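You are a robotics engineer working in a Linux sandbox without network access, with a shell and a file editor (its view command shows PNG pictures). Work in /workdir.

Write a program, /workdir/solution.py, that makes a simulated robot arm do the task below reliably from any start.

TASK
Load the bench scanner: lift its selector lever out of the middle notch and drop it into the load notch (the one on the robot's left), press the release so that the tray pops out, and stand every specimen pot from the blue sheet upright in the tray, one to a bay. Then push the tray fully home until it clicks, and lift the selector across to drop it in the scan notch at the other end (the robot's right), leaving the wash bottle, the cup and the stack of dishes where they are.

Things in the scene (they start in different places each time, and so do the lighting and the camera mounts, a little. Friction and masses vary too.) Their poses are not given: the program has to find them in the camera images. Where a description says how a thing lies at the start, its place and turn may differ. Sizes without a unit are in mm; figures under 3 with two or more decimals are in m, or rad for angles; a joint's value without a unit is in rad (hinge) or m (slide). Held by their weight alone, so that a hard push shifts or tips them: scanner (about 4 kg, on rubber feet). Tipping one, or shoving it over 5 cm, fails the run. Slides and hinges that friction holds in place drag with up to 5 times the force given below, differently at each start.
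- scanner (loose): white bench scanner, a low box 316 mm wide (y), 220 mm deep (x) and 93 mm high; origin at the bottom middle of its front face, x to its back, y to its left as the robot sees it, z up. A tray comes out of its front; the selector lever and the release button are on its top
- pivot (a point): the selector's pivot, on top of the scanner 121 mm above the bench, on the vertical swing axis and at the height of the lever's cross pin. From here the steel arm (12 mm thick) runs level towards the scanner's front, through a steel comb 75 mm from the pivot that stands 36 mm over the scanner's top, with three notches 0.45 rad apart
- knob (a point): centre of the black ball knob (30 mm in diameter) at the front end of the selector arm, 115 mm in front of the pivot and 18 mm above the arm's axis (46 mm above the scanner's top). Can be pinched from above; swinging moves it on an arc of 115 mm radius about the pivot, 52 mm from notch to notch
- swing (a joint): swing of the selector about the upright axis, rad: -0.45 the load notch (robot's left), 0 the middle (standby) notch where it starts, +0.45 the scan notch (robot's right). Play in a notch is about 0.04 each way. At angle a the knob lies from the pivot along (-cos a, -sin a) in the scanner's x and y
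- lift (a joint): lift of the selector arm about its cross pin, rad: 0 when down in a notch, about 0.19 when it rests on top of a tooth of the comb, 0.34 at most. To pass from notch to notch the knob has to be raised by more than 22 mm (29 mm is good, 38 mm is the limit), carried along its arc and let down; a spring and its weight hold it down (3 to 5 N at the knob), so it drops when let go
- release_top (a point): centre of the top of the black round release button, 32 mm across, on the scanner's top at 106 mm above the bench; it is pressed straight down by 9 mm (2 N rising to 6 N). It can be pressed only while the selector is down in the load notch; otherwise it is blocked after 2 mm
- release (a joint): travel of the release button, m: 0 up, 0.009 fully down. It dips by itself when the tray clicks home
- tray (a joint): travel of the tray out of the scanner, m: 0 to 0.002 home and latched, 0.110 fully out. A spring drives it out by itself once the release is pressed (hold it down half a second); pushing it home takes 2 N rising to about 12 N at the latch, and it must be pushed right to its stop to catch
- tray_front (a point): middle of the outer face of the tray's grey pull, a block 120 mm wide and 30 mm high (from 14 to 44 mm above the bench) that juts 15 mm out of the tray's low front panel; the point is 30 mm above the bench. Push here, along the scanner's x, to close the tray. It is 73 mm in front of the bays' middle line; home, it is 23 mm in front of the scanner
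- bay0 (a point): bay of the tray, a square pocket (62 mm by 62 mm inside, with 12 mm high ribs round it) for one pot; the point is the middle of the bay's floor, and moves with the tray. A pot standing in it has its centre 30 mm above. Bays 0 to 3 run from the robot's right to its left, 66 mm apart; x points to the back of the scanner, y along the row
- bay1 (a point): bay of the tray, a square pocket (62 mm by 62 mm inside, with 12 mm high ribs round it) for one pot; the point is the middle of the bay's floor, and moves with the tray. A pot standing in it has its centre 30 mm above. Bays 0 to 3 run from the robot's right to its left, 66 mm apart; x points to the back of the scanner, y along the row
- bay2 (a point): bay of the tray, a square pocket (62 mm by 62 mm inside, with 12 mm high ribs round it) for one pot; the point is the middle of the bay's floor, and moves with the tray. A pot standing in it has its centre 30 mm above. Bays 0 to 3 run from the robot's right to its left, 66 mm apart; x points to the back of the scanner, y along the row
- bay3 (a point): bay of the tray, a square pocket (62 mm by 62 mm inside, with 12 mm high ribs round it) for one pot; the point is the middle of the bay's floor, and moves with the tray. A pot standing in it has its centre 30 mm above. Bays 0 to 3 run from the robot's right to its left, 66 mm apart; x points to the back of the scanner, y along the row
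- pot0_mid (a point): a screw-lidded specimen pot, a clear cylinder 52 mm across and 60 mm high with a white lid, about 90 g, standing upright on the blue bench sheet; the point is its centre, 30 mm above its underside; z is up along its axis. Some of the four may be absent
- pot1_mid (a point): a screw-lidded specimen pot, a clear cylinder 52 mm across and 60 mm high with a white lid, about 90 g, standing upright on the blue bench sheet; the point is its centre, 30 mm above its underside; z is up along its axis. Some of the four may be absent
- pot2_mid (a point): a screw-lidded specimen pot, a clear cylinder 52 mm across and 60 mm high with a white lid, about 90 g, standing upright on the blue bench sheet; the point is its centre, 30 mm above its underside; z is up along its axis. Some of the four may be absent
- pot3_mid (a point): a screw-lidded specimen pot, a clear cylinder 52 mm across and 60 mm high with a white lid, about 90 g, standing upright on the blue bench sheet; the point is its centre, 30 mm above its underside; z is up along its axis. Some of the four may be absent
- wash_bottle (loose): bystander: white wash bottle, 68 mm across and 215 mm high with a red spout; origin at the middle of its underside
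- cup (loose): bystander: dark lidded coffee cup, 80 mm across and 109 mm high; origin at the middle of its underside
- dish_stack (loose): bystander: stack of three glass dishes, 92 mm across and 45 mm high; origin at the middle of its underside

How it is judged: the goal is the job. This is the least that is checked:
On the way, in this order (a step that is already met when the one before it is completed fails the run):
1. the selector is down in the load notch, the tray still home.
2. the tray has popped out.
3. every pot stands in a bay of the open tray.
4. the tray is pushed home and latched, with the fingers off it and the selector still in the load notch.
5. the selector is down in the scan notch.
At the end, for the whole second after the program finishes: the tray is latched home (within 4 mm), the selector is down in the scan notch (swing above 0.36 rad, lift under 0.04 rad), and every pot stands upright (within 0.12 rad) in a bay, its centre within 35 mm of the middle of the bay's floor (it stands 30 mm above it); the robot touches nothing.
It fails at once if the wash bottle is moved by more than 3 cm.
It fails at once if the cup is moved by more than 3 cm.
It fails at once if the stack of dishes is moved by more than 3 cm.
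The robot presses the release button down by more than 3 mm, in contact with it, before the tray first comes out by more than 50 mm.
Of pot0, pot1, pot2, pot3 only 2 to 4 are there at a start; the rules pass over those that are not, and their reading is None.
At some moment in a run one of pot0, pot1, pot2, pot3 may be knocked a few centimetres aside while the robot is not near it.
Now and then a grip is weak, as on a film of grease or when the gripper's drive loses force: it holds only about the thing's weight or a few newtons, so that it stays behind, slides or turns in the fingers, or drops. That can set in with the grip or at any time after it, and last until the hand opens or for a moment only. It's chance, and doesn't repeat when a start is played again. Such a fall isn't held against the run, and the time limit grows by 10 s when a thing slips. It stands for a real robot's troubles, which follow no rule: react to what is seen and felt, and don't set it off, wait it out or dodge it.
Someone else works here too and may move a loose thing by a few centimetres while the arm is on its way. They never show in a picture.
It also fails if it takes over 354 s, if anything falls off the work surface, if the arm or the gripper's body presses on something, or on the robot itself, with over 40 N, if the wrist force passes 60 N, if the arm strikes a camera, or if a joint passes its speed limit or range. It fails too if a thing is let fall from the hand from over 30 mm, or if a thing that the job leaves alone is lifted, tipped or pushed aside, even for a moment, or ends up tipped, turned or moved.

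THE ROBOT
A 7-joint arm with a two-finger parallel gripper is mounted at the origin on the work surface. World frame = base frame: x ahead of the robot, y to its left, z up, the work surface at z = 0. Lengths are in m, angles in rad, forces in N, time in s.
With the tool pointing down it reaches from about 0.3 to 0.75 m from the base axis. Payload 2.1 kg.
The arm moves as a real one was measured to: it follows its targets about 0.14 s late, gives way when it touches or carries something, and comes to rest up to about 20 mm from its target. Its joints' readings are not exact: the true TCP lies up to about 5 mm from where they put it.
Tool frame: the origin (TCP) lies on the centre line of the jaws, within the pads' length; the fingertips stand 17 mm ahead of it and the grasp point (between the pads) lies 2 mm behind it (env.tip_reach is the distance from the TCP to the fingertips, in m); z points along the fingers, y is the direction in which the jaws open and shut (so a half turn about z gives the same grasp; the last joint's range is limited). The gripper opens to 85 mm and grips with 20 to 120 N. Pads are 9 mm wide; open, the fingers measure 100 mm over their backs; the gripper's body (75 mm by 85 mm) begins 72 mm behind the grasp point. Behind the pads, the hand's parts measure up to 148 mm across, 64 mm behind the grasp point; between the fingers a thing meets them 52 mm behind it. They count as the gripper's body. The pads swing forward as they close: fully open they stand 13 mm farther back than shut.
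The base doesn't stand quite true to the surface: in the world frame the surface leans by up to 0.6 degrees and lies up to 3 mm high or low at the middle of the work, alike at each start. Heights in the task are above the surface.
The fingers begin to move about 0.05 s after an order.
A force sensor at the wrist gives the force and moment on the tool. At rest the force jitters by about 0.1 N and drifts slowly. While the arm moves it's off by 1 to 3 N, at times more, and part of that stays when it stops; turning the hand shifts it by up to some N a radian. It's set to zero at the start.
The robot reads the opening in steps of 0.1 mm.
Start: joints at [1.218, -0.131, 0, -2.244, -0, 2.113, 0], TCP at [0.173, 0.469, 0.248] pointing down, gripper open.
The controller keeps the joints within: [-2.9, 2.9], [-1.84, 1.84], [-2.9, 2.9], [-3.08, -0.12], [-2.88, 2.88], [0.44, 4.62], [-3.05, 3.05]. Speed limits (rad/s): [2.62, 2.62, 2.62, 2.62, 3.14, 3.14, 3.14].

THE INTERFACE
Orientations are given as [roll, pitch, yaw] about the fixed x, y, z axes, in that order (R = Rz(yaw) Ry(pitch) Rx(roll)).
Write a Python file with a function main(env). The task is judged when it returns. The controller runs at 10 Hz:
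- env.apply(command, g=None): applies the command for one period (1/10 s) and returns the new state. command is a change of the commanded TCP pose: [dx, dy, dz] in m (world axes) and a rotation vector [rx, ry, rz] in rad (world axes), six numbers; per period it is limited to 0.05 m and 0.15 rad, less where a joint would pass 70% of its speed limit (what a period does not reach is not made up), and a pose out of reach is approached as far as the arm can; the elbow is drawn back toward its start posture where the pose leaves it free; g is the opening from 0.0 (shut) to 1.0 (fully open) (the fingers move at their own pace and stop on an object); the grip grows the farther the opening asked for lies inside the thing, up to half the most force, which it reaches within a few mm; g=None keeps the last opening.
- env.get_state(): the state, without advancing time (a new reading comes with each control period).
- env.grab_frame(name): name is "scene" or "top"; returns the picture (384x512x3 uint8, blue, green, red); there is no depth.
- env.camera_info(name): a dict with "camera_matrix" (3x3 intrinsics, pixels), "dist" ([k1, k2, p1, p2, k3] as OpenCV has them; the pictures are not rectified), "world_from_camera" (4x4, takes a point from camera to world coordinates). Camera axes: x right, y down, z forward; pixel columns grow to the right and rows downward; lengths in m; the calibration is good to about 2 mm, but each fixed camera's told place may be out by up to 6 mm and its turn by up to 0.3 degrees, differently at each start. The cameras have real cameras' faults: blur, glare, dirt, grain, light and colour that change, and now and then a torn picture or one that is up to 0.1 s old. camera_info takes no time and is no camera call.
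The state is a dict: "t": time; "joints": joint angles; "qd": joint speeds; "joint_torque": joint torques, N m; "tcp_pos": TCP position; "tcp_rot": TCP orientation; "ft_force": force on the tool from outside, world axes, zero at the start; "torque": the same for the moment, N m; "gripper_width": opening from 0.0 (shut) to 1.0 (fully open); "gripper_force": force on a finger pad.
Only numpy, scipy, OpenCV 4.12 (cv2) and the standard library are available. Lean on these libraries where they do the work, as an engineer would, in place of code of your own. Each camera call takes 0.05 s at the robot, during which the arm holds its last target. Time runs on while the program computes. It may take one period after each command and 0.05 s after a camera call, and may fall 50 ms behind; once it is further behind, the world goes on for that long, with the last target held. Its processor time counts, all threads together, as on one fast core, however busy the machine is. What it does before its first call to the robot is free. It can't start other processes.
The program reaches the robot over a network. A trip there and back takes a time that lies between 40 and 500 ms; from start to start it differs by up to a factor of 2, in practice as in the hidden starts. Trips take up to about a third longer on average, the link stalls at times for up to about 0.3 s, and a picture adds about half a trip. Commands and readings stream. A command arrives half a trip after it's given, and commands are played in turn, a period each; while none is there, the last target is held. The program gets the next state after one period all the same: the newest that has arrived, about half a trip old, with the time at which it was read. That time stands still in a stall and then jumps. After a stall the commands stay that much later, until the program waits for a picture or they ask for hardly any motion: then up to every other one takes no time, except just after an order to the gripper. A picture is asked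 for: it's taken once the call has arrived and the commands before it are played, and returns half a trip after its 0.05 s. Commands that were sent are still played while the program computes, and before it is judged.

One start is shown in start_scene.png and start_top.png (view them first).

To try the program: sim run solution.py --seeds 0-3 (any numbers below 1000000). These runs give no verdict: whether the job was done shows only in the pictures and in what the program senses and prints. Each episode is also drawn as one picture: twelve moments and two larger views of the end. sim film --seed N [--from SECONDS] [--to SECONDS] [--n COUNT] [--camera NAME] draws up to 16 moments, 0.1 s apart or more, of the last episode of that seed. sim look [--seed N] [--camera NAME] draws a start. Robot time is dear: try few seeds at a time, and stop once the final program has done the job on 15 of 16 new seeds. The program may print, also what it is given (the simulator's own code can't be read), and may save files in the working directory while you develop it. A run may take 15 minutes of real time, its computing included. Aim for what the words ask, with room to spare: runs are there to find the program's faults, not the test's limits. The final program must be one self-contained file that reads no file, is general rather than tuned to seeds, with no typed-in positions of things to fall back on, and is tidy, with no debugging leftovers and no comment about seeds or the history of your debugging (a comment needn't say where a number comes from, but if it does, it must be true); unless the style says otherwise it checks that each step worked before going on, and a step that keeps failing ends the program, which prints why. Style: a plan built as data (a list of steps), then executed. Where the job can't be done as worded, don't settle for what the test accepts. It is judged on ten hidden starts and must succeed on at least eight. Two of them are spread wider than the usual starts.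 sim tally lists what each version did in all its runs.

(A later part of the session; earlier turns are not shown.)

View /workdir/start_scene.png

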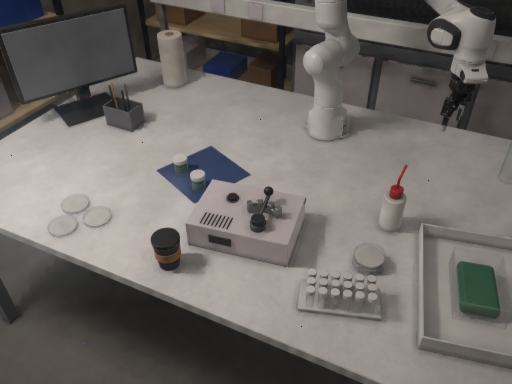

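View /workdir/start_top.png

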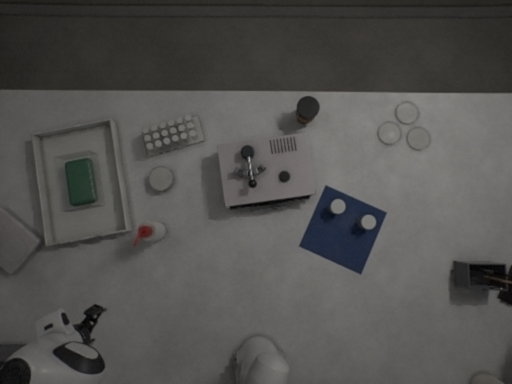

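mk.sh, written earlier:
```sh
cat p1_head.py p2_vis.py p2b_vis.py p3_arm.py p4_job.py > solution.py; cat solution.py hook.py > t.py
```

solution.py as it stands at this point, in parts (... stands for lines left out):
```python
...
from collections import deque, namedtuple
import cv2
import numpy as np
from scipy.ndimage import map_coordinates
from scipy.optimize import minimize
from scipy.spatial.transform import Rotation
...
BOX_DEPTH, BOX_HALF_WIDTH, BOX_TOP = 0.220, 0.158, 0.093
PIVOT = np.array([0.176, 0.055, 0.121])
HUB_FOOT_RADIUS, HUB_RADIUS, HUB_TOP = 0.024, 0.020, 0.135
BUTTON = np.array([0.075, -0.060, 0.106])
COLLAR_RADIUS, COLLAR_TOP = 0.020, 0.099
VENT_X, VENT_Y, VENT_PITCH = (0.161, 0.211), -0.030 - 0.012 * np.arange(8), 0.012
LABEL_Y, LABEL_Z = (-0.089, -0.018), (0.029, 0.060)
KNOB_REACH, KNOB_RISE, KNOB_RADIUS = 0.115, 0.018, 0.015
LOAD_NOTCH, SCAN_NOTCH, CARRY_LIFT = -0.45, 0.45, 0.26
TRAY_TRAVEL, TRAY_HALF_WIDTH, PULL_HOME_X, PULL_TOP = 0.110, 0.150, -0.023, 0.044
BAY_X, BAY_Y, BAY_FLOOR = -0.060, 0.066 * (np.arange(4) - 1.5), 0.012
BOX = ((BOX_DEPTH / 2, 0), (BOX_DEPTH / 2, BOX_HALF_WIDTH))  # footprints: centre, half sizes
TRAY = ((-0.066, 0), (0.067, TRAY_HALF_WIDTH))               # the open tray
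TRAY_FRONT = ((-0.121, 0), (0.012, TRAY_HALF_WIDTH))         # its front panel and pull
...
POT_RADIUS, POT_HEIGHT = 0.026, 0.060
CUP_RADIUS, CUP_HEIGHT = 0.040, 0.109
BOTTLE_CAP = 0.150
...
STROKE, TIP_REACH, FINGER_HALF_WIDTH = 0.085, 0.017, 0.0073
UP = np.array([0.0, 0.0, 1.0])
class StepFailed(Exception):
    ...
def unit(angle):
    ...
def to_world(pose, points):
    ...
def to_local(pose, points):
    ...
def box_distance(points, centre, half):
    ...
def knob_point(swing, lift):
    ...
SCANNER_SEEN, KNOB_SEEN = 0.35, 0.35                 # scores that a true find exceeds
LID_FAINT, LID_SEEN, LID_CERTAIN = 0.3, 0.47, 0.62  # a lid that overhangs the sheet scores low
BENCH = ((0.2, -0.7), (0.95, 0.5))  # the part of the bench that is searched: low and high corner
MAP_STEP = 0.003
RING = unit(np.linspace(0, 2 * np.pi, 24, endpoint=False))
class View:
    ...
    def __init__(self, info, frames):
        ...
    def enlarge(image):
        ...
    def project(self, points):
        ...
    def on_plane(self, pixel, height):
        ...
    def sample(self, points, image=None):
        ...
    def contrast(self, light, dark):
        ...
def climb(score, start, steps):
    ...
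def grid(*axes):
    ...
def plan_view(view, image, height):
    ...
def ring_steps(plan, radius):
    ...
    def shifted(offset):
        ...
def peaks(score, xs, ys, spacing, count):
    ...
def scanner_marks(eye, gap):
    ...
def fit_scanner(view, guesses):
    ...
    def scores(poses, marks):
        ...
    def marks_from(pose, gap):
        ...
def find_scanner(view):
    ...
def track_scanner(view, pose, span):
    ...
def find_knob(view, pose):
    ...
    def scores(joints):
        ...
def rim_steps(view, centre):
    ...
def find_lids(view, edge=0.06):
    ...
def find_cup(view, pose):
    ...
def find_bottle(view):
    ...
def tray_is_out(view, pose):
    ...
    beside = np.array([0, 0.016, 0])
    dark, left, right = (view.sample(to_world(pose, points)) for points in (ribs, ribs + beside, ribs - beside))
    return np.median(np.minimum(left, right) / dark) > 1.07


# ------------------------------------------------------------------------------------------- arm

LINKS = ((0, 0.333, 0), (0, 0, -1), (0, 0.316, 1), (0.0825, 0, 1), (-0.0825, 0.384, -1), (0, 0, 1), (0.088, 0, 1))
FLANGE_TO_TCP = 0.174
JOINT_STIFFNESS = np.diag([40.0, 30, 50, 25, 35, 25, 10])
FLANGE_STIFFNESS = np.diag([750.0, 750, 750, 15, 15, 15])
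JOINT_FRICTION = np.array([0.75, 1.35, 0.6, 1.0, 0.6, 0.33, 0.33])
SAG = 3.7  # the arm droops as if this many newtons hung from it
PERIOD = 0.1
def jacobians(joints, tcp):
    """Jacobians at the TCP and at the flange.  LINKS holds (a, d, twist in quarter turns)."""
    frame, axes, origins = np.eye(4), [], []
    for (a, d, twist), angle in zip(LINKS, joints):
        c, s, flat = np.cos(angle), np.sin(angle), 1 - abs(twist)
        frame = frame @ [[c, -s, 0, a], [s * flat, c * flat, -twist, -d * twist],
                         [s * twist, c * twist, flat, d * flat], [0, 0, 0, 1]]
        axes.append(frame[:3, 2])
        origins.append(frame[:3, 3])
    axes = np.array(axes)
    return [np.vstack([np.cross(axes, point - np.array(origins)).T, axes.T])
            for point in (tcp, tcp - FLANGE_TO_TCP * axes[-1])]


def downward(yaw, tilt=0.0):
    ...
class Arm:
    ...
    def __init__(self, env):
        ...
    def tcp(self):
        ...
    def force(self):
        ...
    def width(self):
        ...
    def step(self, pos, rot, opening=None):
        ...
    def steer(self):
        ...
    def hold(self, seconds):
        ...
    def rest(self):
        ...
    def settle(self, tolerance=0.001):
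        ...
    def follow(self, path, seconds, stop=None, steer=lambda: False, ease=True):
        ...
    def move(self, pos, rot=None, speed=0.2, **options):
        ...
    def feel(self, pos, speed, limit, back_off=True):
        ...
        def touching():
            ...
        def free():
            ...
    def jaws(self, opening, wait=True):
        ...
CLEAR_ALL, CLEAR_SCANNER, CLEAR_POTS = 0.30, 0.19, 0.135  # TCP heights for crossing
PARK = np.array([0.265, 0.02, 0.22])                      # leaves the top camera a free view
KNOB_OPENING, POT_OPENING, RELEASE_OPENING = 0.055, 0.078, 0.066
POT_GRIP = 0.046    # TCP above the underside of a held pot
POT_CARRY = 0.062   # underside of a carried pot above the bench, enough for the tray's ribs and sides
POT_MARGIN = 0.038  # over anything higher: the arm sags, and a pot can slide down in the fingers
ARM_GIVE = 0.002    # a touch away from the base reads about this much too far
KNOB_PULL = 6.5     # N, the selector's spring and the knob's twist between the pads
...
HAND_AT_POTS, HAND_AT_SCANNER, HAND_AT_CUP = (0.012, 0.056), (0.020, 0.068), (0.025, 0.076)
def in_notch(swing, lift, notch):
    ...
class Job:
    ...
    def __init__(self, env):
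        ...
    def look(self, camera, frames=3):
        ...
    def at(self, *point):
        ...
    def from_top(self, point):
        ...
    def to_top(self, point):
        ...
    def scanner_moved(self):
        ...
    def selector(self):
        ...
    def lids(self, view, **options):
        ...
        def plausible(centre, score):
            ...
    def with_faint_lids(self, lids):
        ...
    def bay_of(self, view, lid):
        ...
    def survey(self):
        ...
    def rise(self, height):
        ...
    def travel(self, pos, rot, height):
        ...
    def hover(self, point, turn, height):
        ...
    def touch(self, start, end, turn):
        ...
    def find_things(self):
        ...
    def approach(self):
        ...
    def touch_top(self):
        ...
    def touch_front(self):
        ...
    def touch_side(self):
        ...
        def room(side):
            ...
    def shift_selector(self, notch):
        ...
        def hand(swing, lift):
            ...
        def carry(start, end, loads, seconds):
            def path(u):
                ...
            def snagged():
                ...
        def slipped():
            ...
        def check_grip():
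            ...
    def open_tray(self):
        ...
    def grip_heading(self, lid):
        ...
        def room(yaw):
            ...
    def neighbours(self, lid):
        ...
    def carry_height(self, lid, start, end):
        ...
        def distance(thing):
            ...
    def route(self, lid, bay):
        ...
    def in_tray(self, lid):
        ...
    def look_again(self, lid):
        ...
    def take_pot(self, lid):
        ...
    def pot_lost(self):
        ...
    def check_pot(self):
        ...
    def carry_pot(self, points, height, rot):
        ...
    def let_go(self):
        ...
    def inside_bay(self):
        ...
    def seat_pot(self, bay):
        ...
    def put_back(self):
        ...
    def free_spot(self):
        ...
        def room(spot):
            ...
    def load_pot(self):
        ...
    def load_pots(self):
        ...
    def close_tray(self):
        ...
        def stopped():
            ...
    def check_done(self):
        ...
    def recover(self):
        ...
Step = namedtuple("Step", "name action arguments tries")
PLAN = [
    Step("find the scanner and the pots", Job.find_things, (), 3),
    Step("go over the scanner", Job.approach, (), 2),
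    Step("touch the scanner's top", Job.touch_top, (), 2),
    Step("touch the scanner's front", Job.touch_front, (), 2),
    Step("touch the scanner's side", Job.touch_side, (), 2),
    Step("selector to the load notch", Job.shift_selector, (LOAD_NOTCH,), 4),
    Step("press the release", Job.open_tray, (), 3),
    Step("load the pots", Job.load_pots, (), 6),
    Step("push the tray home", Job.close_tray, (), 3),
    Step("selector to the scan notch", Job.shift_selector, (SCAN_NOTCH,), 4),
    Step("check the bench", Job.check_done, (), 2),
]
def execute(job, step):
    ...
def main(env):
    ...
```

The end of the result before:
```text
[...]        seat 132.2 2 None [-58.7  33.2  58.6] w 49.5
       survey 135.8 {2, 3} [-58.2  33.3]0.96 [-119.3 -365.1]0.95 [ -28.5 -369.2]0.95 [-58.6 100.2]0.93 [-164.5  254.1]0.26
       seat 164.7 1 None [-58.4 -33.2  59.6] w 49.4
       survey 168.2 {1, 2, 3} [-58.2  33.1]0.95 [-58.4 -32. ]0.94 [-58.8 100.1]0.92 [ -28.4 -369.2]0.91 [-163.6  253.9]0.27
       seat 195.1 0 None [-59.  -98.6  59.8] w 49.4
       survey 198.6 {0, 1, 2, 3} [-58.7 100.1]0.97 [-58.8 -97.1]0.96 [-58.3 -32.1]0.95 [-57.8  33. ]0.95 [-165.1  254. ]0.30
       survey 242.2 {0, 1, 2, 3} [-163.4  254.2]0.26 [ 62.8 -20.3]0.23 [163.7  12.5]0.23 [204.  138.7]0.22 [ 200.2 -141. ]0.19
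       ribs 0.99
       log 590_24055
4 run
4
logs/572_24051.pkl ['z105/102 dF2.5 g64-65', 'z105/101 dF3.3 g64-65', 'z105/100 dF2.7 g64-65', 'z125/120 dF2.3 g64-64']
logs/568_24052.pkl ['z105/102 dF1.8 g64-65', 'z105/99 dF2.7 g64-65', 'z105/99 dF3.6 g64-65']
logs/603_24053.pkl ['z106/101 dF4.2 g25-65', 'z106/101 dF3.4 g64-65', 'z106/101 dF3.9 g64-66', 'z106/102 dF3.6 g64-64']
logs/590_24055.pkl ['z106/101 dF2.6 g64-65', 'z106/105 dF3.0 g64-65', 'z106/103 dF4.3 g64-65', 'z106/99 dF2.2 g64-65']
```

```bash
cd /workdir; python3 - <<'E'
s=open('p3_arm.py').read()
s=s.replace("LINKS = ((0, 0.333","# Each link's (a, d, twist in quarter turns), and an approximate model of how the arm yields (SI units).\nLINKS = ((0, 0.333").replace('  LINKS holds (a, d, twist in quarter turns)."""','"""')
open('p3_arm.py','w').write(s)
E
sh mk.sh; python3 - <<'E'
import ast,re
s=open('solution.py').read();t=ast.parse(s)
names={n.id for n in ast.walk(t) if isinstance(n,ast.Name) and isinstance(n.ctx,ast.Store)}|{n.name for n in ast.walk(t) if isinstance(n,ast.FunctionDef)}|{n.attr for n in ast.walk(t) if isinstance(n,ast.Attribute) and isinstance(n.ctx,ast.Store)}
print([n for n in names if len(re.findall(r'\b%s\b'%n,s))<2],len(s.splitlines()),max(map(len,s.splitlines())))
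E
sed -n 1,400p solution.py
```

```bash
cd /workdir; sim run solution.py --seeds 2000-2007 > f1.txt; grep -v -e "done$" f1.txt; grep -c "check the bench: done" f1.txt
```

```text
['main'] 995 119
"""Load the bench scanner: selector to load, open the tray, load the pots, shut it, selector to scan.

The top camera finds the things.  Four light touches on the scanner tie that camera to the arm.
The scene camera, which the arm does not block, watches the scanner and its selector.
"""
from collections import deque, namedtuple

import cv2
import numpy as np
from scipy.ndimage import map_coordinates
from scipy.optimize import minimize
from scipy.spatial.transform import Rotation

# The scanner in its own frame (m, rad).
BOX_DEPTH, BOX_HALF_WIDTH, BOX_TOP = 0.220, 0.158, 0.093
PIVOT = np.array([0.176, 0.055, 0.121])
HUB_FOOT_RADIUS, HUB_RADIUS, HUB_TOP = 0.024, 0.020, 0.135
BUTTON = np.array([0.075, -0.060, 0.106])
COLLAR_RADIUS, COLLAR_TOP = 0.020, 0.099
VENT_X, VENT_Y, VENT_PITCH = (0.161, 0.211), -0.030 - 0.012 * np.arange(8), 0.012
LABEL_Y, LABEL_Z = (-0.089, -0.018), (0.029, 0.060)
KNOB_REACH, KNOB_RISE, KNOB_RADIUS = 0.115, 0.018, 0.015
LOAD_NOTCH, SCAN_NOTCH, CARRY_LIFT = -0.45, 0.45, 0.26
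TRAY_TRAVEL, TRAY_HALF_WIDTH, PULL_HOME_X, PULL_TOP = 0.110, 0.150, -0.023, 0.044
BAY_X, BAY_Y, BAY_FLOOR = -0.060, 0.066 * (np.arange(4) - 1.5), 0.012
BOX = ((BOX_DEPTH / 2, 0), (BOX_DEPTH / 2, BOX_HALF_WIDTH))  # footprints: centre, half sizes
TRAY = ((-0.066, 0), (0.067, TRAY_HALF_WIDTH))               # the open tray
TRAY_FRONT = ((-0.121, 0), (0.012, TRAY_HALF_WIDTH))         # its front panel and pull

# The other things.
POT_RADIUS, POT_HEIGHT = 0.026, 0.060
CUP_RADIUS, CUP_HEIGHT = 0.040, 0.109
BOTTLE_CAP = 0.150

# The hand.
STROKE, TIP_REACH, FINGER_HALF_WIDTH = 0.085, 0.017, 0.0073

UP = np.array([0.0, 0.0, 1.0])


class StepFailed(Exception):
    """A step did not do what it should; the message says why."""


def unit(angle):
    """Level unit vector(s) at the given heading(s)."""
    return np.stack([np.cos(angle), np.sin(angle), np.zeros_like(angle)], -1)


def to_world(pose, points):
    """Points of the frame at pose (x, y, yaw) in world coordinates."""
    c, s = np.cos(pose[2]), np.sin(pose[2])
    return np.asarray(points) @ np.array([[c, s, 0], [-s, c, 0], [0, 0, 1]]) + [pose[0], pose[1], 0]


def to_local(pose, points):
    """The inverse of to_world."""
    return to_world((0, 0, -pose[2]), np.asarray(points) - [pose[0], pose[1], 0])


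def box_distance(points, centre, half):
    """Level distance from points to an axis-aligned rectangle."""
    return np.linalg.norm(np.maximum(abs(np.asarray(points)[..., :2] - centre) - half, 0), axis=-1)


def knob_point(swing, lift):
    """Centre of the knob in the scanner's frame."""
    reach = KNOB_REACH * np.cos(lift) - KNOB_RISE * np.sin(lift)
    rise = KNOB_REACH * np.sin(lift) + KNOB_RISE * np.cos(lift)
    return PIVOT - np.asarray(reach)[..., None] * unit(swing) + np.asarray(rise)[..., None] * UP


# ---------------------------------------------------------------------------------------- vision

SCANNER_SEEN, KNOB_SEEN = 0.35, 0.35                 # scores that a true find exceeds
LID_FAINT, LID_SEEN, LID_CERTAIN = 0.3, 0.47, 0.62  # a lid that overhangs the sheet scores low
BENCH = ((0.2, -0.7), (0.95, 0.5))  # the part of the bench that is searched: low and high corner
MAP_STEP = 0.003
RING = unit(np.linspace(0, 2 * np.pi, 24, endpoint=False))


class View:
    """A picture (the median of a few frames) with its camera's geometry."""

    def __init__(self, info, frames):
        self.matrix, self.dist = np.array(info["camera_matrix"]), np.array(info["dist"])
        pose = np.array(info["world_from_camera"])
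        self.axes, self.eye = pose[:3, :3], pose[:3, 3]
        self.colour = np.median(frames, axis=0).astype(np.float32)
        white = cv2.GaussianBlur(cv2.dilate(cv2.blur(self.colour, (3, 3)), np.ones((31, 31))), (0, 0), 10)
        self.balanced = self.colour / (white + 1)
        self.grey = self.enlarge(self.balanced.mean(axis=2))

    @staticmethod
    def enlarge(image):
        return cv2.resize(image, None, fx=3, fy=3, interpolation=cv2.INTER_CUBIC)

    def project(self, points):
        local = (points - self.eye) @ self.axes
        ray = local[..., :2] / local[..., 2:]
        r2 = (ray ** 2).sum(-1, keepdims=True)
        ray = ray * (1 + r2 * (self.dist[0] + r2 * (self.dist[1] + r2 * self.dist[4])))
        return ray * np.diag(self.matrix)[:2] + self.matrix[:2, 2]

    def on_plane(self, pixel, height):
        ray = cv2.undistortPoints(np.array([[pixel]], float), self.matrix, self.dist)[0, 0]
        ray = self.axes @ [*ray, 1]
        return self.eye + ray * (height - self.eye[2]) / ray[2]

    def sample(self, points, image=None):
        """Values of an enlarged image (the grey one by default) where the points appear."""
        pixel = 3 * self.project(points) + 1
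        image = self.grey if image is None else image
        return map_coordinates(image, [pixel[..., 1], pixel[..., 0]], order=1, mode="nearest")

    def contrast(self, light, dark):
        """How much brighter each light point is than its dark partner, saturating at 1."""
        return np.tanh((self.sample(light) - self.sample(dark)) / 0.5)


def climb(score, start, steps):
    """Local maximum of score near start, as (place, score)."""
    simplex = np.vstack([np.zeros(len(steps)), np.eye(len(steps))])
    result = minimize(lambda u: -score(start + u * steps), simplex[0], method="Nelder-Mead",
                      options=dict(initial_simplex=simplex, xatol=0.03, fatol=1e-4))
    return start + result.x * steps, -result.fun


def grid(*axes):
    return np.stack(np.meshgrid(*axes, indexing="ij"), -1).reshape(-1, len(axes))


def plan_view(view, image, height):
    """The image as a map of the level plane at this height: (map, xs, ys), a row for each x."""
    xs, ys = (np.arange(a, b, MAP_STEP) for a, b in zip(*BENCH))
    return view.sample(grid(xs, ys, [height]), image).reshape(len(xs), len(ys)), xs, ys


def ring_steps(plan, radius):
    """For each direction, the fall in value across a circle of this radius round every point of the map."""
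    def shifted(offset):
        row, col = offset[:2] / MAP_STEP
        return cv2.warpAffine(plan, np.array([[1, 0, -col], [0, 1, -row]]), plan.shape[1::-1],
                              borderMode=cv2.BORDER_REPLICATE)

    return (shifted((radius - 0.004) * normal) - shifted((radius + 0.005) * normal) for normal in RING)


def peaks(score, xs, ys, spacing, count):
    """The (x, y) of a map's highest local maxima, best first."""
    size = 2 * int(spacing / MAP_STEP) + 1
    rows, cols = np.nonzero(score == cv2.dilate(score, np.ones((size, size))))
    return [np.array([xs[rows[i]], ys[cols[i]]]) for i in np.argsort(-score[rows, cols])[:count]]


def scanner_marks(eye, gap):
    """Pairs of points (light, dark) across the edges of the scanner's marks, as seen from eye."""
    edges = []
    for centre, foot, rim in ((PIVOT, (HUB_FOOT_RADIUS, BOX_TOP), (HUB_RADIUS, HUB_TOP)),
                              (BUTTON, (COLLAR_RADIUS, BOX_TOP), (COLLAR_RADIUS, COLLAR_TOP))):
        for normal in RING:
            if centre is PIVOT and normal[0] < -0.8:
                continue  # the steel arm leaves the hub here
            radius, height = foot if normal @ (eye - centre) > 0 else rim
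            edges.append(([*(centre + radius * normal)[:2], height], normal))
    for sign, end in zip((-1, 1), VENT_X):
        edges += [([end, y, BOX_TOP], [sign, 0, 0]) for y in VENT_Y]
    if eye[0] > 2 * BOX_DEPTH:
        for sign, y, z in zip((-1, 1), LABEL_Y, LABEL_Z):
            edges += [([BOX_DEPTH, y, h], [0, sign, 0]) for h in np.linspace(*LABEL_Z, 7)[1:-1]]
            edges += [([BOX_DEPTH, w, z], [0, 0, sign]) for w in np.linspace(*LABEL_Y, 10)[1:-1]]
    else:
        edges += [([0, y, BOX_TOP], [1, 0, 0]) for y in np.linspace(-0.125, 0.125, 20)]
    points, normals = (np.array(part, float) for part in zip(*edges))
    light, dark = points + gap * normals, points - gap * normals
    slits = grid(np.linspace(*VENT_X, 5)[1:-1], VENT_Y, [BOX_TOP])
    beside = np.array([0, VENT_PITCH / 2, 0])
    return np.vstack([light, slits + beside, slits - beside]), np.vstack([dark, slits, slits])


def fit_scanner(view, guesses):
    """The scanner's pose (x, y, yaw) that best fits the picture, starting from the guesses, and its score."""
    def scores(poses, marks):
        poses = np.atleast_2d(poses)[:, None, :]
        along, across = unit(poses[..., 2]), unit(poses[..., 2] + np.pi / 2)
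        light, dark = (poses * [1, 1, 0] + m[:, :1] * along + m[:, 1:2] * across + m[:, 2:] * UP for m in marks)
        return view.contrast(light, dark).mean(axis=1)

    def marks_from(pose, gap):
        return scanner_marks(to_local(pose, view.eye), gap)

    coarse = [m[::2] for m in marks_from(np.median(guesses, axis=0), 0.006)]
    fits = []
    for guess in guesses[np.argsort(-scores(guesses, coarse))[:6]]:
        fine = marks_from(guess, 0.003)
        fits.append(climb(lambda pose: scores(pose, fine)[0], guess, np.array([0.002, 0.002, 0.015])))
    return max(fits, key=lambda fit: fit[1])


def find_scanner(view):
    """Search the whole bench: any dark round spot may be the release button."""
    plan, xs, ys = plan_view(view, view.grey, COLLAR_TOP)
    dark_spot = -sum(np.tanh(step / 0.3) for step in ring_steps(plan, COLLAR_RADIUS))
    guesses = [[*(spot - to_world((0, 0, yaw), BUTTON)[:2]), yaw]
               for spot in peaks(dark_spot, xs, ys, COLLAR_RADIUS, 15) for yaw in np.arange(-1.0, 1.0, 0.015)]
    return fit_scanner(view, np.array(guesses))


def track_scanner(view, pose, span):
    """Search within span of a known pose."""
    shifts = np.arange(-span, span + 1e-6, 0.004)
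    return fit_scanner(view, pose + grid(shifts, shifts, [-0.02, 0, 0.02]))


def find_knob(view, pose):
    """The selector's (swing, lift) that puts the ball's outline on a dark disc, and its score."""
    sight = to_world(pose, knob_point(0.0, 0.0)) - view.eye
    side = np.cross(sight, UP) / np.linalg.norm(np.cross(sight, UP))
    above = np.cross(side, sight) / np.linalg.norm(sight)
    ring = RING[:, :1] * side + RING[:, 1:2] * above

    def scores(joints):
        centres = to_world(pose, knob_point(*np.atleast_2d(joints).T))[:, None]
        return view.contrast(centres + (KNOB_RADIUS + 0.003) * ring, centres + (KNOB_RADIUS - 0.003) * ring).mean(1)

    guesses = grid(np.arange(-0.52, 0.53, 0.02), np.arange(0, 0.25, 0.02))
    return climb(lambda joints: scores(joints)[0], guesses[scores(guesses).argmax()], np.array([0.02, 0.02]))


def rim_steps(view, centre):
    """The fall in brightness across the rim of a lid at centre, and the further fall just outside it."""
    side_shows = RING @ (view.eye - centre) > 0
    rim = centre + POT_RADIUS * RING - 0.006 * side_shows[:, None] * UP
    inner, outer, beyond = (view.sample(rim + gap * RING) for gap in (-0.003, 0.003, 0.009))
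    return inner - outer, np.maximum(outer - beyond, 0)


def find_lids(view, edge=0.06):
    """Evenly pale discs of a lid's size and height, as (centre, score), best first.

    A sharp fall in brightness of about edge counts as a rim.
    """
    plan, xs, ys = plan_view(view, view.grey, POT_HEIGHT)
    rough = cv2.GaussianBlur(sum(np.tanh(step / (1.7 * edge)) for step in ring_steps(plan, POT_RADIUS)), (0, 0), 0.8)
    face = np.vstack([radius * RING for radius in (0.006, 0.013, 0.020)])
    lids = []
    for guess in peaks(rough, xs, ys, POT_RADIUS, 40):
        spot, _ = climb(lambda xy: np.tanh(rim_steps(view, np.array([*xy, POT_HEIGHT]))[0] / 0.25).mean(),
                        guess, np.full(2, 0.0015))
        centre = np.array([*spot, POT_HEIGHT])
        shade, (fall, further) = view.sample(centre + face), rim_steps(view, centre)
        score = np.tanh((fall - further) / edge).mean() - 3 * shade.std() - 2 * max(0, 0.7 - shade.mean())
        if all(np.linalg.norm(centre - other) > POT_RADIUS for other, _ in lids):
            lids.append((centre, score))
    return sorted(lids, key=lambda lid: -lid[1])


def find_cup(view, pose):
    """Centre of the cup's lid: the best evenly dark disc of its size off the scanner, on a ground of any colour."""
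    planes = [plan_view(view, view.enlarge(plane), CUP_HEIGHT) for plane in cv2.split(view.balanced)]
    plan, (_, xs, ys) = np.dstack([plane for plane, _, _ in planes]), planes[0]
    rim = sum(np.tanh(np.linalg.norm(step, axis=2) / 0.15) for step in ring_steps(plan, CUP_RADIUS)) / len(RING)
    brightest = cv2.dilate(plan.mean(axis=2), cv2.getStructuringElement(cv2.MORPH_ELLIPSE, (19, 19)))
    spots = [np.array([*xy, CUP_HEIGHT]) for xy in peaks(rim - brightest, xs, ys, CUP_RADIUS, 8)]
    return next(spot for spot in spots if box_distance(to_local(pose, spot), *BOX) > 0.02)


def find_bottle(view):
    """Centre of the wash bottle's red cap."""
    blue, green, red = cv2.split(cv2.GaussianBlur(view.balanced, (0, 0), 2))
    row, col = np.unravel_index((red - 2 * green + blue / 2).argmax(), red.shape)
    return view.on_plane((col, row), BOTTLE_CAP)


def tray_is_out(view, pose):
    """Whether the dark ribs between the pale bays show where a tray that is fully out has them."""
    ribs = grid(BAY_X + np.linspace(-0.026, 0.022, 7), (BAY_Y[1:] + BAY_Y[:-1]) / 2, [BAY_FLOOR + 0.008])
    beside = np.array([0, 0.016, 0])
    dark, left, right = (view.sample(to_world(pose, points)) for points in (ribs, ribs + beside, ribs - beside))
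    return np.median(np.minimum(left, right) / dark) > 1.07


# ------------------------------------------------------------------------------------------- arm

# Each link's (a, d, twist in quarter turns), and an approximate model of how the arm yields (SI units).
LINKS = ((0, 0.333, 0), (0, 0, -1), (0, 0.316, 1), (0.0825, 0, 1), (-0.0825, 0.384, -1), (0, 0, 1), (0.088, 0, 1))
FLANGE_TO_TCP = 0.174
JOINT_STIFFNESS = np.diag([40.0, 30, 50, 25, 35, 25, 10])
FLANGE_STIFFNESS = np.diag([750.0, 750, 750, 15, 15, 15])
JOINT_FRICTION = np.array([0.75, 1.35, 0.6, 1.0, 0.6, 0.33, 0.33])
SAG = 3.7  # the arm droops as if this many newtons hung from it
PERIOD = 0.1


def jacobians(joints, tcp):
    """Jacobians at the TCP and at the flange."""
    frame, axes, origins = np.eye(4), [], []
    for (a, d, twist), angle in zip(LINKS, joints):
        c, s, flat = np.cos(angle), np.sin(angle), 1 - abs(twist)
        frame = frame @ [[c, -s, 0, a], [s * flat, c * flat, -twist, -d * twist],
                         [s * twist, c * twist, flat, d * flat], [0, 0, 0, 1]]
        axes.append(frame[:3, 2])
        origins.append(frame[:3, 3])
    axes = np.array(axes)
    return [np.vstack([np.cross(axes, point - np.array(origins)).T, axes.T])
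            for point in (tcp, tcp - FLANGE_TO_TCP * axes[-1])]


def downward(yaw, tilt=0.0):
    """The hand pointing down, its jaws across the heading yaw, its fingers tilted towards that heading."""
    return Rotation.from_euler("xyz", [np.pi, -tilt, yaw])


class Arm:
    """Follows a reference pose, making up for the joints' friction and for what error is left."""

    def __init__(self, env):
        self.env = env
        self.state = env.get_state()
        self.pos, self.rot = self.tcp, Rotation.from_euler("xyz", self.state["tcp_rot"])
        self.aim, self.sent_pos, self.sent_rot = self.pos, self.pos, self.rot
        self.trim, self.heading = np.zeros(3), np.zeros(7)
        self.load = 0.0  # expected downward pull on the hand
        self.trail = deque([self.pos] * 2, maxlen=10)

    @property
    def tcp(self):
        return np.array(self.state["tcp_pos"])

    @property
    def force(self):
        return np.array(self.state["ft_force"])

    @property
    def width(self):
        return self.state["gripper_width"] * STROKE

    def step(self, pos, rot, opening=None):
        """One period.  The command leads the reference by what it takes to overcome each joint's friction."""
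        at_tcp, at_flange = jacobians(self.state["joints"], self.tcp)
        aim = pos + self.trim
        motion = np.linalg.pinv(at_tcp) @ np.r_[aim - self.aim, (rot * self.rot.inv()).as_rotvec()]
        self.heading = np.clip(self.heading + motion / 0.0015, -1, 1)
        stiffness = JOINT_STIFFNESS + at_flange.T @ FLANGE_STIFFNESS @ at_flange
        lead = at_tcp @ np.linalg.solve(stiffness, JOINT_FRICTION * self.heading + at_tcp[2] * (SAG + self.load))
        send_pos, send_rot = aim + lead[:3], Rotation.from_rotvec(lead[3:]) * rot
        command = np.r_[send_pos - self.sent_pos, (send_rot * self.sent_rot.inv()).as_rotvec()]
        self.state = self.env.apply(command, None if opening is None else opening / STROKE)
        self.pos, self.rot, self.aim, self.sent_pos, self.sent_rot = pos, rot, aim, send_pos, send_rot
        self.trail.append(pos)

    def steer(self):
        """Trim away part of the TCP's distance to the side of the path it has lately been sent along."""
        trail = np.array(self.trail)
        legs = np.diff(trail, axis=0)
        squares = (legs ** 2).sum(1) + 1e-12
        part = np.clip(((self.tcp - trail[:-1]) * legs).sum(1) / squares, 0, 1)
        misses = trail[:-1] + part[:, None] * legs - self.tcp
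        miss = misses[np.linalg.norm(misses, axis=1).argmin()]
        miss -= legs[-1] * (miss @ legs[-1]) / squares[-1]
        self.trim = np.clip(self.trim + 0.12 * miss, -0.015, 0.015)

    def hold(self, seconds):
        for _ in range(round(seconds / PERIOD)):
            self.step(self.pos, self.rot)

    def rest(self):
        """Wait until the arm has played what it was sent and stands still."""
        self.hold(0.4)
        for _ in range(20):
            before = self.state["t"], self.tcp
            self.hold(PERIOD)
            if self.state["t"] > before[0] and np.linalg.norm(self.tcp - before[1]) < 0.0003:
                return

    def settle(self, tolerance=0.001):
        """Bring the TCP onto the reference."""
        for _ in range(5):
            self.rest()
            miss = self.pos - self.tcp
            if np.linalg.norm(miss) < tolerance:
                return
            self.trim = np.clip(self.trim + 0.8 * miss, -0.015, 0.015)

    def follow(self, path, seconds, stop=None, steer=lambda: False, ease=True):
        """Run along path(0..1) -> (pos, rot), steering while steer() holds.  Returns whether stop() cut it short."""
        count = max(2, int(np.ceil(seconds / PERIOD)))
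        for u in np.arange(1, count + 1) / count:
            if steer():
                self.steer()
            self.step(*path(u * u * (3 - 2 * u) if ease else u))
            if stop and stop():
                return True
        return False

    def move(self, pos, rot=None, speed=0.2, **options):
        """Straight move at the given mean speed."""
        start, start_rot, pos = self.pos, self.rot, np.array(pos, float)
        turn = np.zeros(3) if rot is None else (rot * start_rot.inv()).as_rotvec()
        seconds = max(np.linalg.norm(pos - start) / speed, np.linalg.norm(turn) / 0.85, 0.5)
```

```text
seed 2000: ran (172.35 s, 2.38 s of it while the program computed)
  peaks (forces smoothed over 0.04 s; joint_speed as a share of its limit): {'wrist_N': 18.76, 'joint_speed': 0.48}; upsets: ['scanner was moved 18 mm at 6.3 s', 'pot2 knocked at 50.6 s']
  printed:
    2 pots to load
    the scanner has moved by 17 mm
seed 2001: ran (178.24 s, 2.23 s of it while the program computed)
  peaks (forces smoothed over 0.04 s; joint_speed as a share of its limit): {'wrist_N': 20.89, 'joint_speed': 0.52}
  printed:
    2 pots to load
seed 2002: ran (236.18 s, 3.13 s of it while the program computed)
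  peaks (forces smoothed over 0.04 s; joint_speed as a share of its limit): {'wrist_N': 18.63, 'joint_speed': 0.57}
  printed:
    4 pots to load
seed 2003: ran (193.92 s, 2.68 s of it while the program computed)
  peaks (forces smoothed over 0.04 s; joint_speed as a share of its limit): {'wrist_N': 18.78, 'joint_speed': 0.49}
  printed:
    3 pots to load
seed 2004: ran (265.64 s, 3.82 s of it while the program computed)
  peaks (forces smoothed over 0.04 s; joint_speed as a share of its limit): {'wrist_N': 18.76, 'joint_speed': 0.54}; upsets: ['scanner was moved 35 mm at 7.1 s', 'pot0 knocked at 37.8 s']
  printed:
    4 pots to load
    the scanner has moved by 35 mm
     86.4 s  load the pots: failed, the pot has slipped from the fingers
seed 2005: ran (222.45 s, 3.38 s of it while the program computed)
  peaks (forces smoothed over 0.04 s; joint_speed as a share of its limit): {'wrist_N': 18.78, 'joint_speed': 0.51}; upsets: ['scanner was moved 27 mm at 6.4 s', 'pot0 knocked at 24.8 s']
  printed:
    4 pots to load
    the scanner has moved by 28 mm
seed 2006: ran (209.68 s, 2.83 s of it while the program computed)
  peaks (forces smoothed over 0.04 s; joint_speed as a share of its limit): {'wrist_N': 19.58, 'joint_speed': 0.53}; upsets: ['scanner was moved 24 mm at 6.6 s', 'pot2 knocked at 46.8 s']
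  printed:
    3 pots to load
    the scanner has moved by 25 mm
seed 2007: ran (178.58 s, 2.4 s of it while the program computed)
  peaks (forces smoothed over 0.04 s; joint_speed as a share of its limit): {'wrist_N': 19.88, 'joint_speed': 0.55}; upsets: ['scanner was moved 34 mm at 6.9 s', 'pot1 knocked at 33.4 s']
  printed:
    2 pots to load
    the scanner has moved by 34 mm
seed 2000 drawn, picture: /workdir/pics/film_68_2000.png
seed 2001 drawn, picture: /workdir/pics/film_68_2001.png
seed 2002 drawn, picture: /workdir/pics/film_68_2002.png
seed 2003 drawn, picture: /workdir/pics/film_68_2003.png
seed 2004 drawn, picture: /workdir/pics/film_68_2004.png
seed 2005 drawn, picture: /workdir/pics/film_68_2005.png
seed 2006 drawn, picture: /workdir/pics/film_68_2006.png
seed 2007 drawn, picture: /workdir/pics/film_68_2007.png
8 run
8
```

```bash
cd /workdir; python3 - <<'E'
s=open('p3_arm.py').read()
s=s.replace("def downward(yaw, tilt=0.0):","def downward(yaw):").replace(", its fingers tilted towards that heading.",".").replace("[np.pi, -tilt, yaw]","[np.pi, 0.0, yaw]")
open('p3_arm.py','w').write(s)
s=open('p2_vis.py').read().replace("0.35, 0.35                 #","0.35, 0.35                #");open('p2_vis.py','w').write(s)
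E
cp solution.py prev.py; sh mk.sh; diff prev.py solution.py; sim run solution.py --seeds 2008-2015 > f2.txt; grep -v -e "done$" -e drawn f2.txt; grep -c "check the bench: done" f2.txt; sim tally | tail -6
python3 - <<'E'
import cv2,glob,numpy as np
o=[]
for s in range(2000,2016):
    im=cv2.imread(glob.glob('pics/film_*_%d.png'%s)[-1]);t=cv2.resize(im[790:1040,150:500],None,fx=1.4,fy=1.4);cv2.putText(t,str(s),(5,20),0,.7,(0,255,255),2);o.append(t)
cv2.imwrite('z.png',np.vstack([np.hstack(o[i:i+4]) for i in range(0,16,4)]))
E
```

View /workdir/z.png

```text
75c75
< SCANNER_SEEN, KNOB_SEEN = 0.35, 0.35                 # scores that a true find exceeds
---
> SCANNER_SEEN, KNOB_SEEN = 0.35, 0.35                # scores that a true find exceeds
309,311c309,311
< def downward(yaw, tilt=0.0):
<     """The hand pointing down, its jaws across the heading yaw, its fingers tilted towards that heading."""
<     return Rotation.from_euler("xyz", [np.pi, -tilt, yaw])
---
> def downward(yaw):
>     """The hand pointing down, its jaws across the heading yaw."""
>     return Rotation.from_euler("xyz", [np.pi, 0.0, yaw])
seed 2008: ran (182.25 s, 2.21 s of it while the program computed)
  peaks (forces smoothed over 0.04 s; joint_speed as a share of its limit): {'wrist_N': 20.28, 'joint_speed': 0.52}; upsets: ['pot1 knocked at 10.0 s']
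  printed:
    2 pots to load
seed 2009: ran (230.94 s, 3.3 s of it while the program computed)
  peaks (forces smoothed over 0.04 s; joint_speed as a share of its limit): {'wrist_N': 20.32, 'joint_speed': 0.53}; upsets: ['scanner was moved 31 mm at 6.4 s', 'pot2 knocked at 42.6 s']
  printed:
    4 pots to load
    the scanner has moved by 31 mm
seed 2010: ran (192.88 s, 2.62 s of it while the program computed)
  peaks (forces smoothed over 0.04 s; joint_speed as a share of its limit): {'wrist_N': 19.06, 'joint_speed': 0.52}; upsets: ['pot0 knocked at 25.7 s']
  printed:
    3 pots to load
seed 2011: ran (197.77 s, 3.08 s of it while the program computed)
  peaks (forces smoothed over 0.04 s; joint_speed as a share of its limit): {'wrist_N': 19.47, 'joint_speed': 0.5}; upsets: ['scanner was moved 30 mm at 6.5 s', 'pot3 knocked at 40.6 s']
  printed:
    3 pots to load
    the scanner has moved by 29 mm
seed 2012: ran (177.46 s, 5.12 s of it while the program computed)
  peaks (forces smoothed over 0.04 s; joint_speed as a share of its limit): {'wrist_N': 14.54, 'joint_speed': 0.62}; upsets: ['pot3 knocked at 53.6 s']
  printed:
    3 pots to load
    127.2 s  load the pots: failed, a pot is missing
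    149.7 s  load the pots: failed, the fingers did not close on the pot (opening 0 mm)
    155.2 s  load the pots: failed, a pot is missing
    161.2 s  load the pots: failed, a pot is missing
    167.0 s  load the pots: failed, a pot is missing
    172.7 s  load the pots: failed, a pot is missing
    giving up: 'load the pots' failed 6 times
seed 2013: ran (264.12 s, 3.83 s of it while the program computed)
  peaks (forces smoothed over 0.04 s; joint_speed as a share of its limit): {'wrist_N': 21.25, 'joint_speed': 0.53}; upsets: ['scanner was moved 24 mm at 7.0 s', 'pot3 knocked at 37.5 s']
  printed:
    4 pots to load
    the scanner has moved by 25 mm
    150.1 s  load the pots: failed, the pot has slipped from the fingers
seed 2014: ran (219.27 s, 2.77 s of it while the program computed)
  peaks (forces smoothed over 0.04 s; joint_speed as a share of its limit): {'wrist_N': 18.91, 'joint_speed': 0.53}; upsets: ['scanner was moved 28 mm at 5.9 s', 'pot3 knocked at 46.5 s']
  printed:
    3 pots to load
    the scanner has moved by 29 mm
seed 2015: ran (196.62 s, 2.92 s of it while the program computed)
  peaks (forces smoothed over 0.04 s; joint_speed as a share of its limit): {'wrist_N': 19.16, 'joint_speed': 0.54}; upsets: ['scanner was moved 31 mm at 6.0 s']
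  printed:
    3 pots to load
    the scanner has moved by 31 mm
8 run
7
version 11, t.py: 8 runs, on seeds 4,12-18; peak wrist force 20 N, highest fall 0 mm, largest shift of a thing to be left alone 0 mm
version 12, x.py: 4 runs, on seeds 5,7,11,14; peak wrist force 19 N, highest fall 60 mm, largest shift of a thing to be left alone 0 mm
version 13, t.py: 8 runs, on seeds 100-107; peak wrist force 20 N, highest fall 0 mm, largest shift of a thing to be left alone 0 mm
version 14, t.py: 4 runs, on seeds 101,106,108-109; peak wrist force 20 N, highest fall 0 mm, largest shift of a thing to be left alone 0 mm
version 15, solution.py: 8 runs, on seeds 2000-2007; peak wrist force 21 N, highest fall 0 mm, largest shift of a thing to be left alone 0 mm
version 16, solution.py as it stands: 8 runs, on seeds 2008-2015; peak wrist force 21 N, highest fall 0 mm, largest shift of a thing to be left alone 0 mm
```

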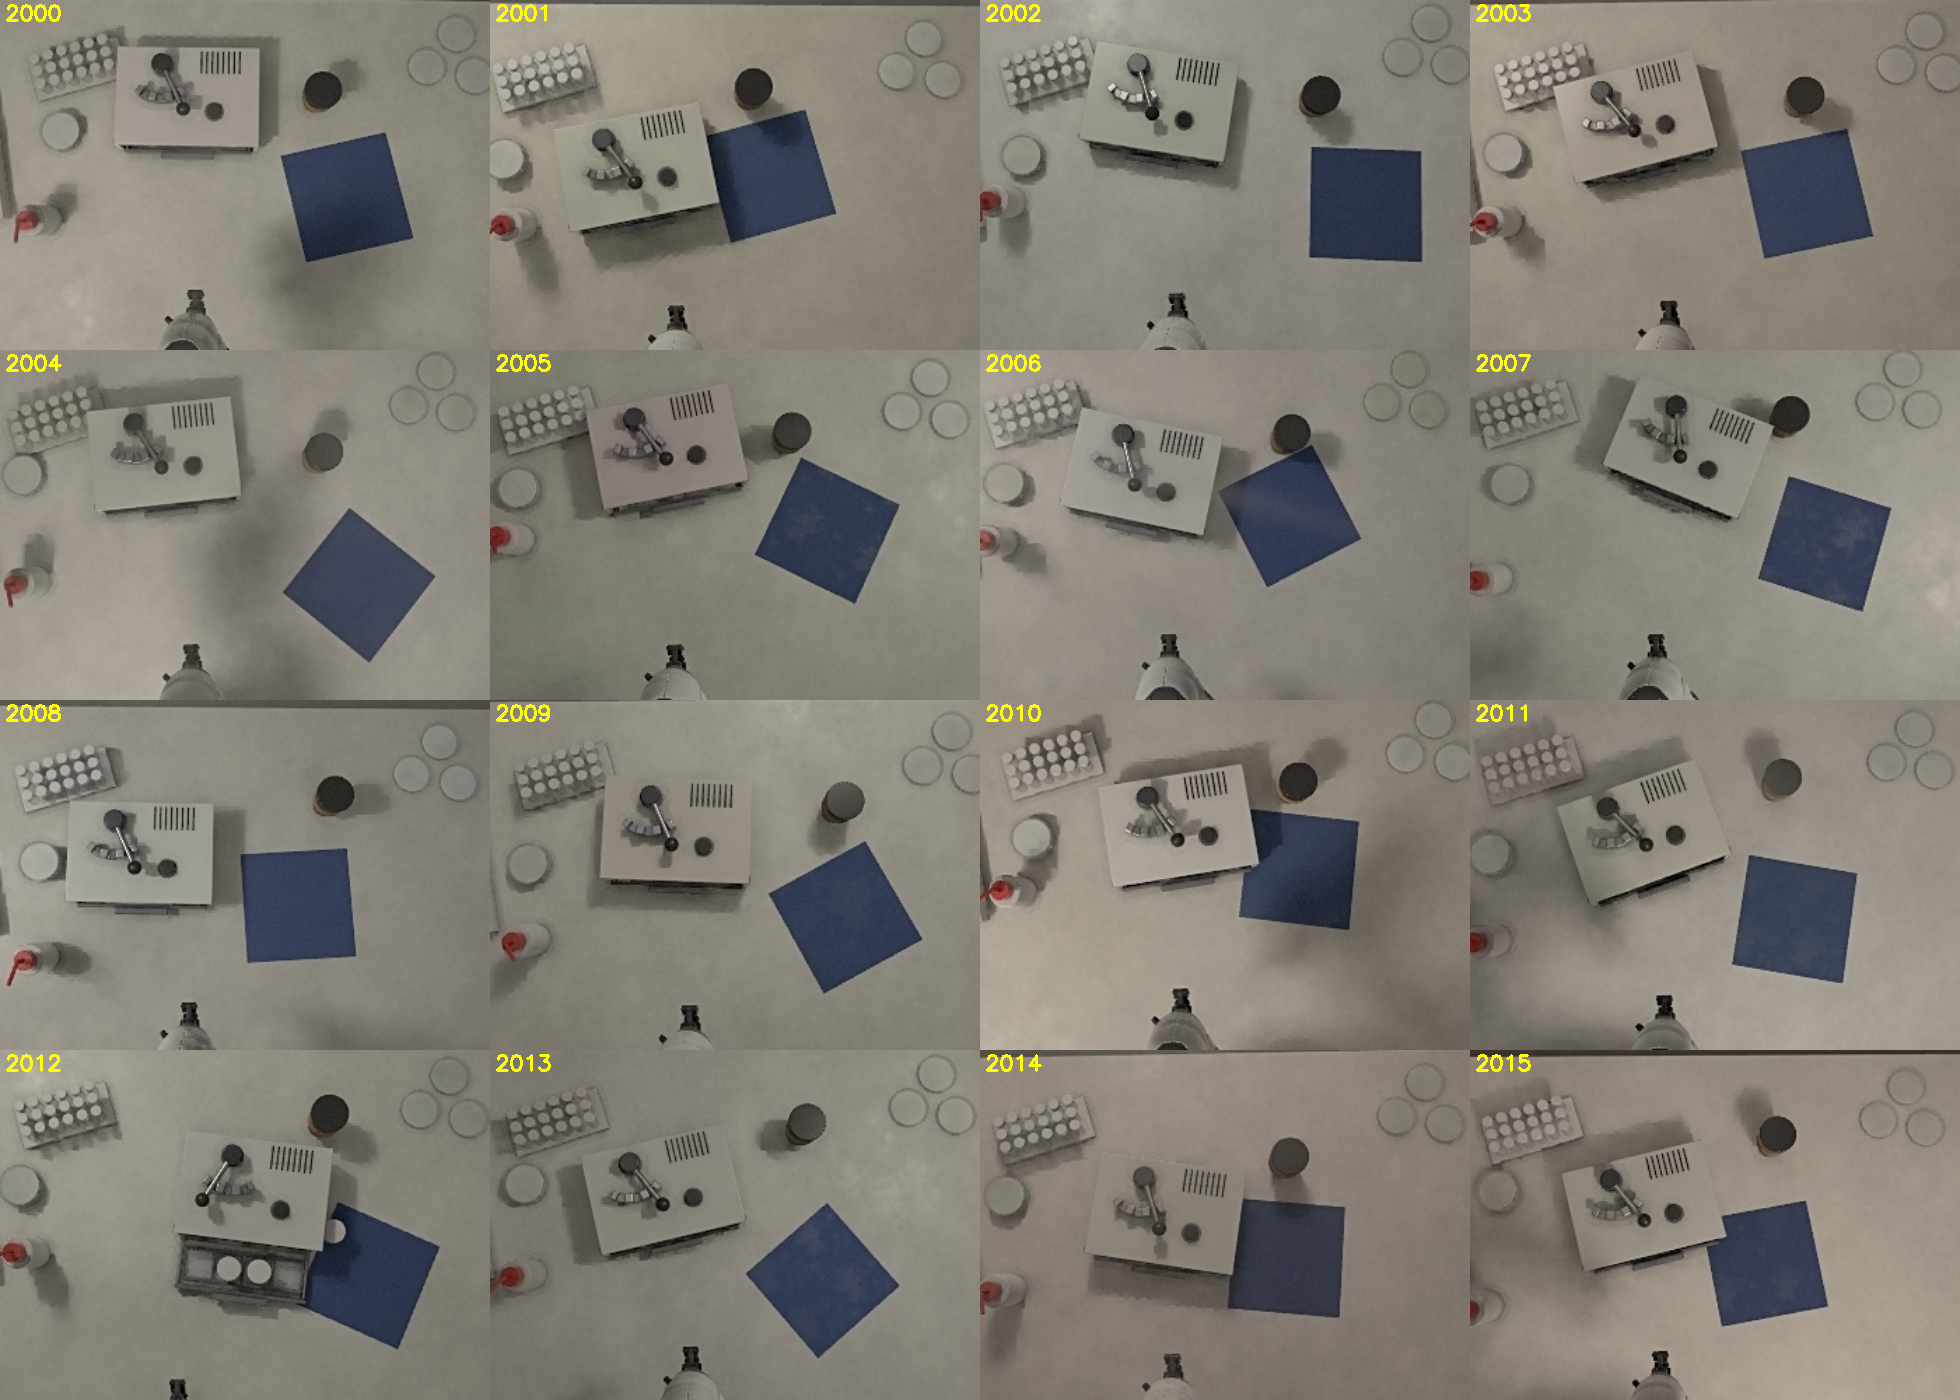

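```bash
cd /workdir; sim film --seed 2012 --from 50 --to 150 --n 6 --camera top; sim film --seed 2013 --from 146 --to 222 --n 12 --camera scene; mkdir -p dev; mv *.txt *.npy *.pkl m_*.png z.png mk.sh data logs old dev/ 2>/dev/null; for f in *.py; do [ $f != solution.py ] && mv $f dev/; done; rm -rf __pycache__; ls; grep -n -i -E "seed|open\(|pickle" solution.py; cat dev/f1.txt dev/f2.txt | grep -c "scanner was moved"; cat dev/f1.txt dev/f2.txt | grep -c "knocked"; ls -t pics | head -2
```

```text
picture: /workdir/pics/part_0_2012.png
picture: /workdir/pics/part_1_2013.png
dev
pics
solution.py
start_scene.png
start_top.png
10
12
part_1_2013.png
part_0_2012.png
```

View /workdir/pics/part_0_2012.png

View /workdir/pics/part_1_2013.png

```bash
cd /workdir && python3 -m py_compile solution.py && wc -l solution.py && grep -n -i -E "seed|open\(|imwrite|imread" solution.py; sim tally | tail -40
```

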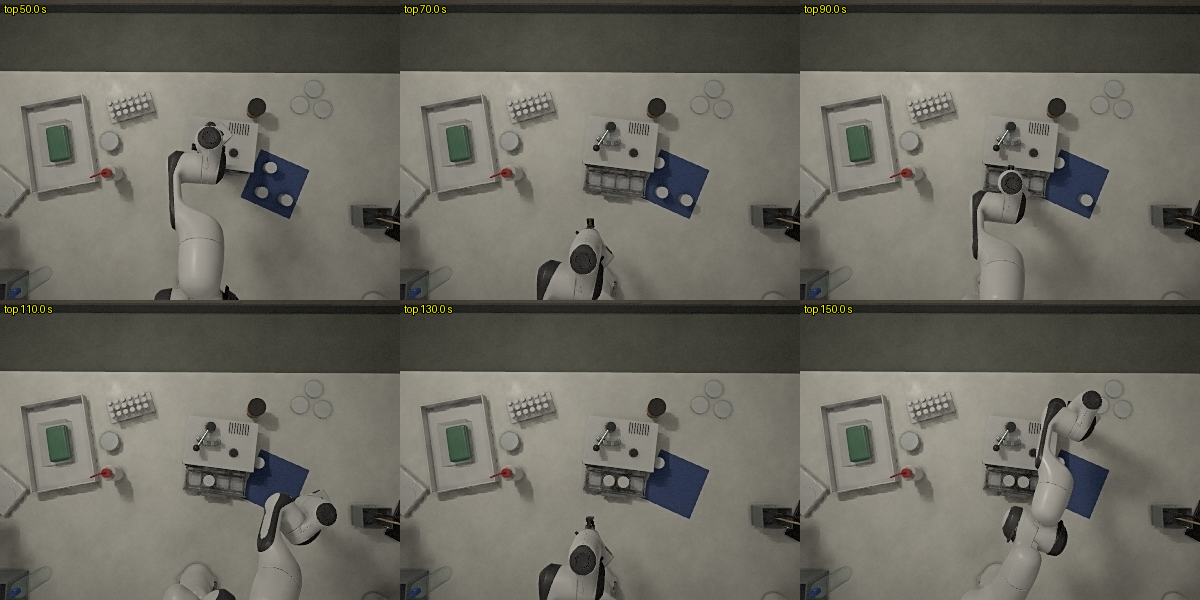

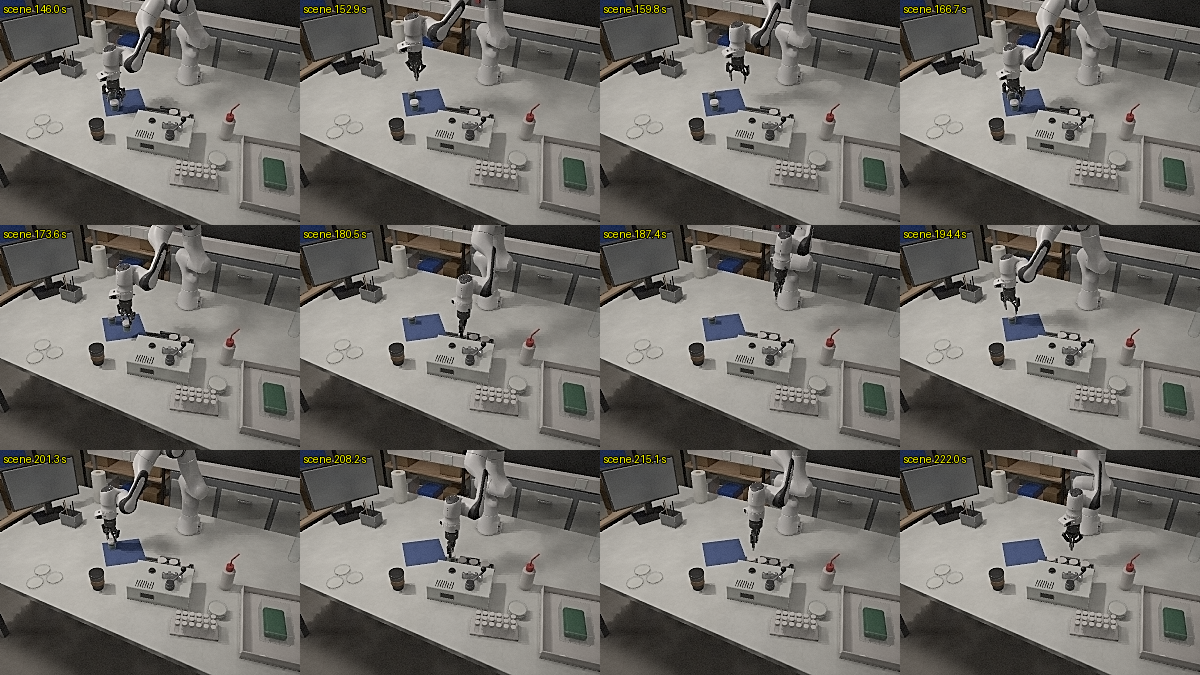

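```text
995 solution.py
versions 1-4: 19 runs
version 5, t.py: 1 runs, on seeds 3; peak wrist force 7 N, highest fall 0 mm, largest shift of a thing to be left alone 0 mm
version 6, t.py: 1 runs, on seeds 3; peak wrist force 12 N, highest fall 0 mm, largest shift of a thing to be left alone 0 mm
version 7, t.py: 2 runs, on seeds 0-1; peak wrist force 15 N, highest fall 0 mm, largest shift of a thing to be left alone 0 mm
version 8, t.py: 4 runs, on seeds 0-3; peak wrist force 26 N, highest fall 0 mm, largest shift of a thing to be left alone 0 mm
version 9, x.py: 1 runs, on seeds 1; peak wrist force 14 N, highest fall 1 mm, largest shift of a thing to be left alone 0 mm
version 10, t.py: 8 runs, on seeds 4-11; peak wrist force 25 N, highest fall 0 mm, largest shift of a thing to be left alone 0 mm
version 11, t.py: 8 runs, on seeds 4,12-18; peak wrist force 20 N, highest fall 0 mm, largest shift of a thing to be left alone 0 mm
version 12, x.py: 4 runs, on seeds 5,7,11,14; peak wrist force 19 N, highest fall 60 mm, largest shift of a thing to be left alone 0 mm
version 13, t.py: 8 runs, on seeds 100-107; peak wrist force 20 N, highest fall 0 mm, largest shift of a thing to be left alone 0 mm
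version 14, t.py: 4 runs, on seeds 101,106,108-109; peak wrist force 20 N, highest fall 0 mm, largest shift of a thing to be left alone 0 mm
version 15, solution.py: 8 runs, on seeds 2000-2007; peak wrist force 21 N, highest fall 0 mm, largest shift of a thing to be left alone 0 mm
version 16, solution.py as it stands: 8 runs, on seeds 2008-2015; peak wrist force 21 N, highest fall 0 mm, largest shift of a thing to be left alone 0 mm
```

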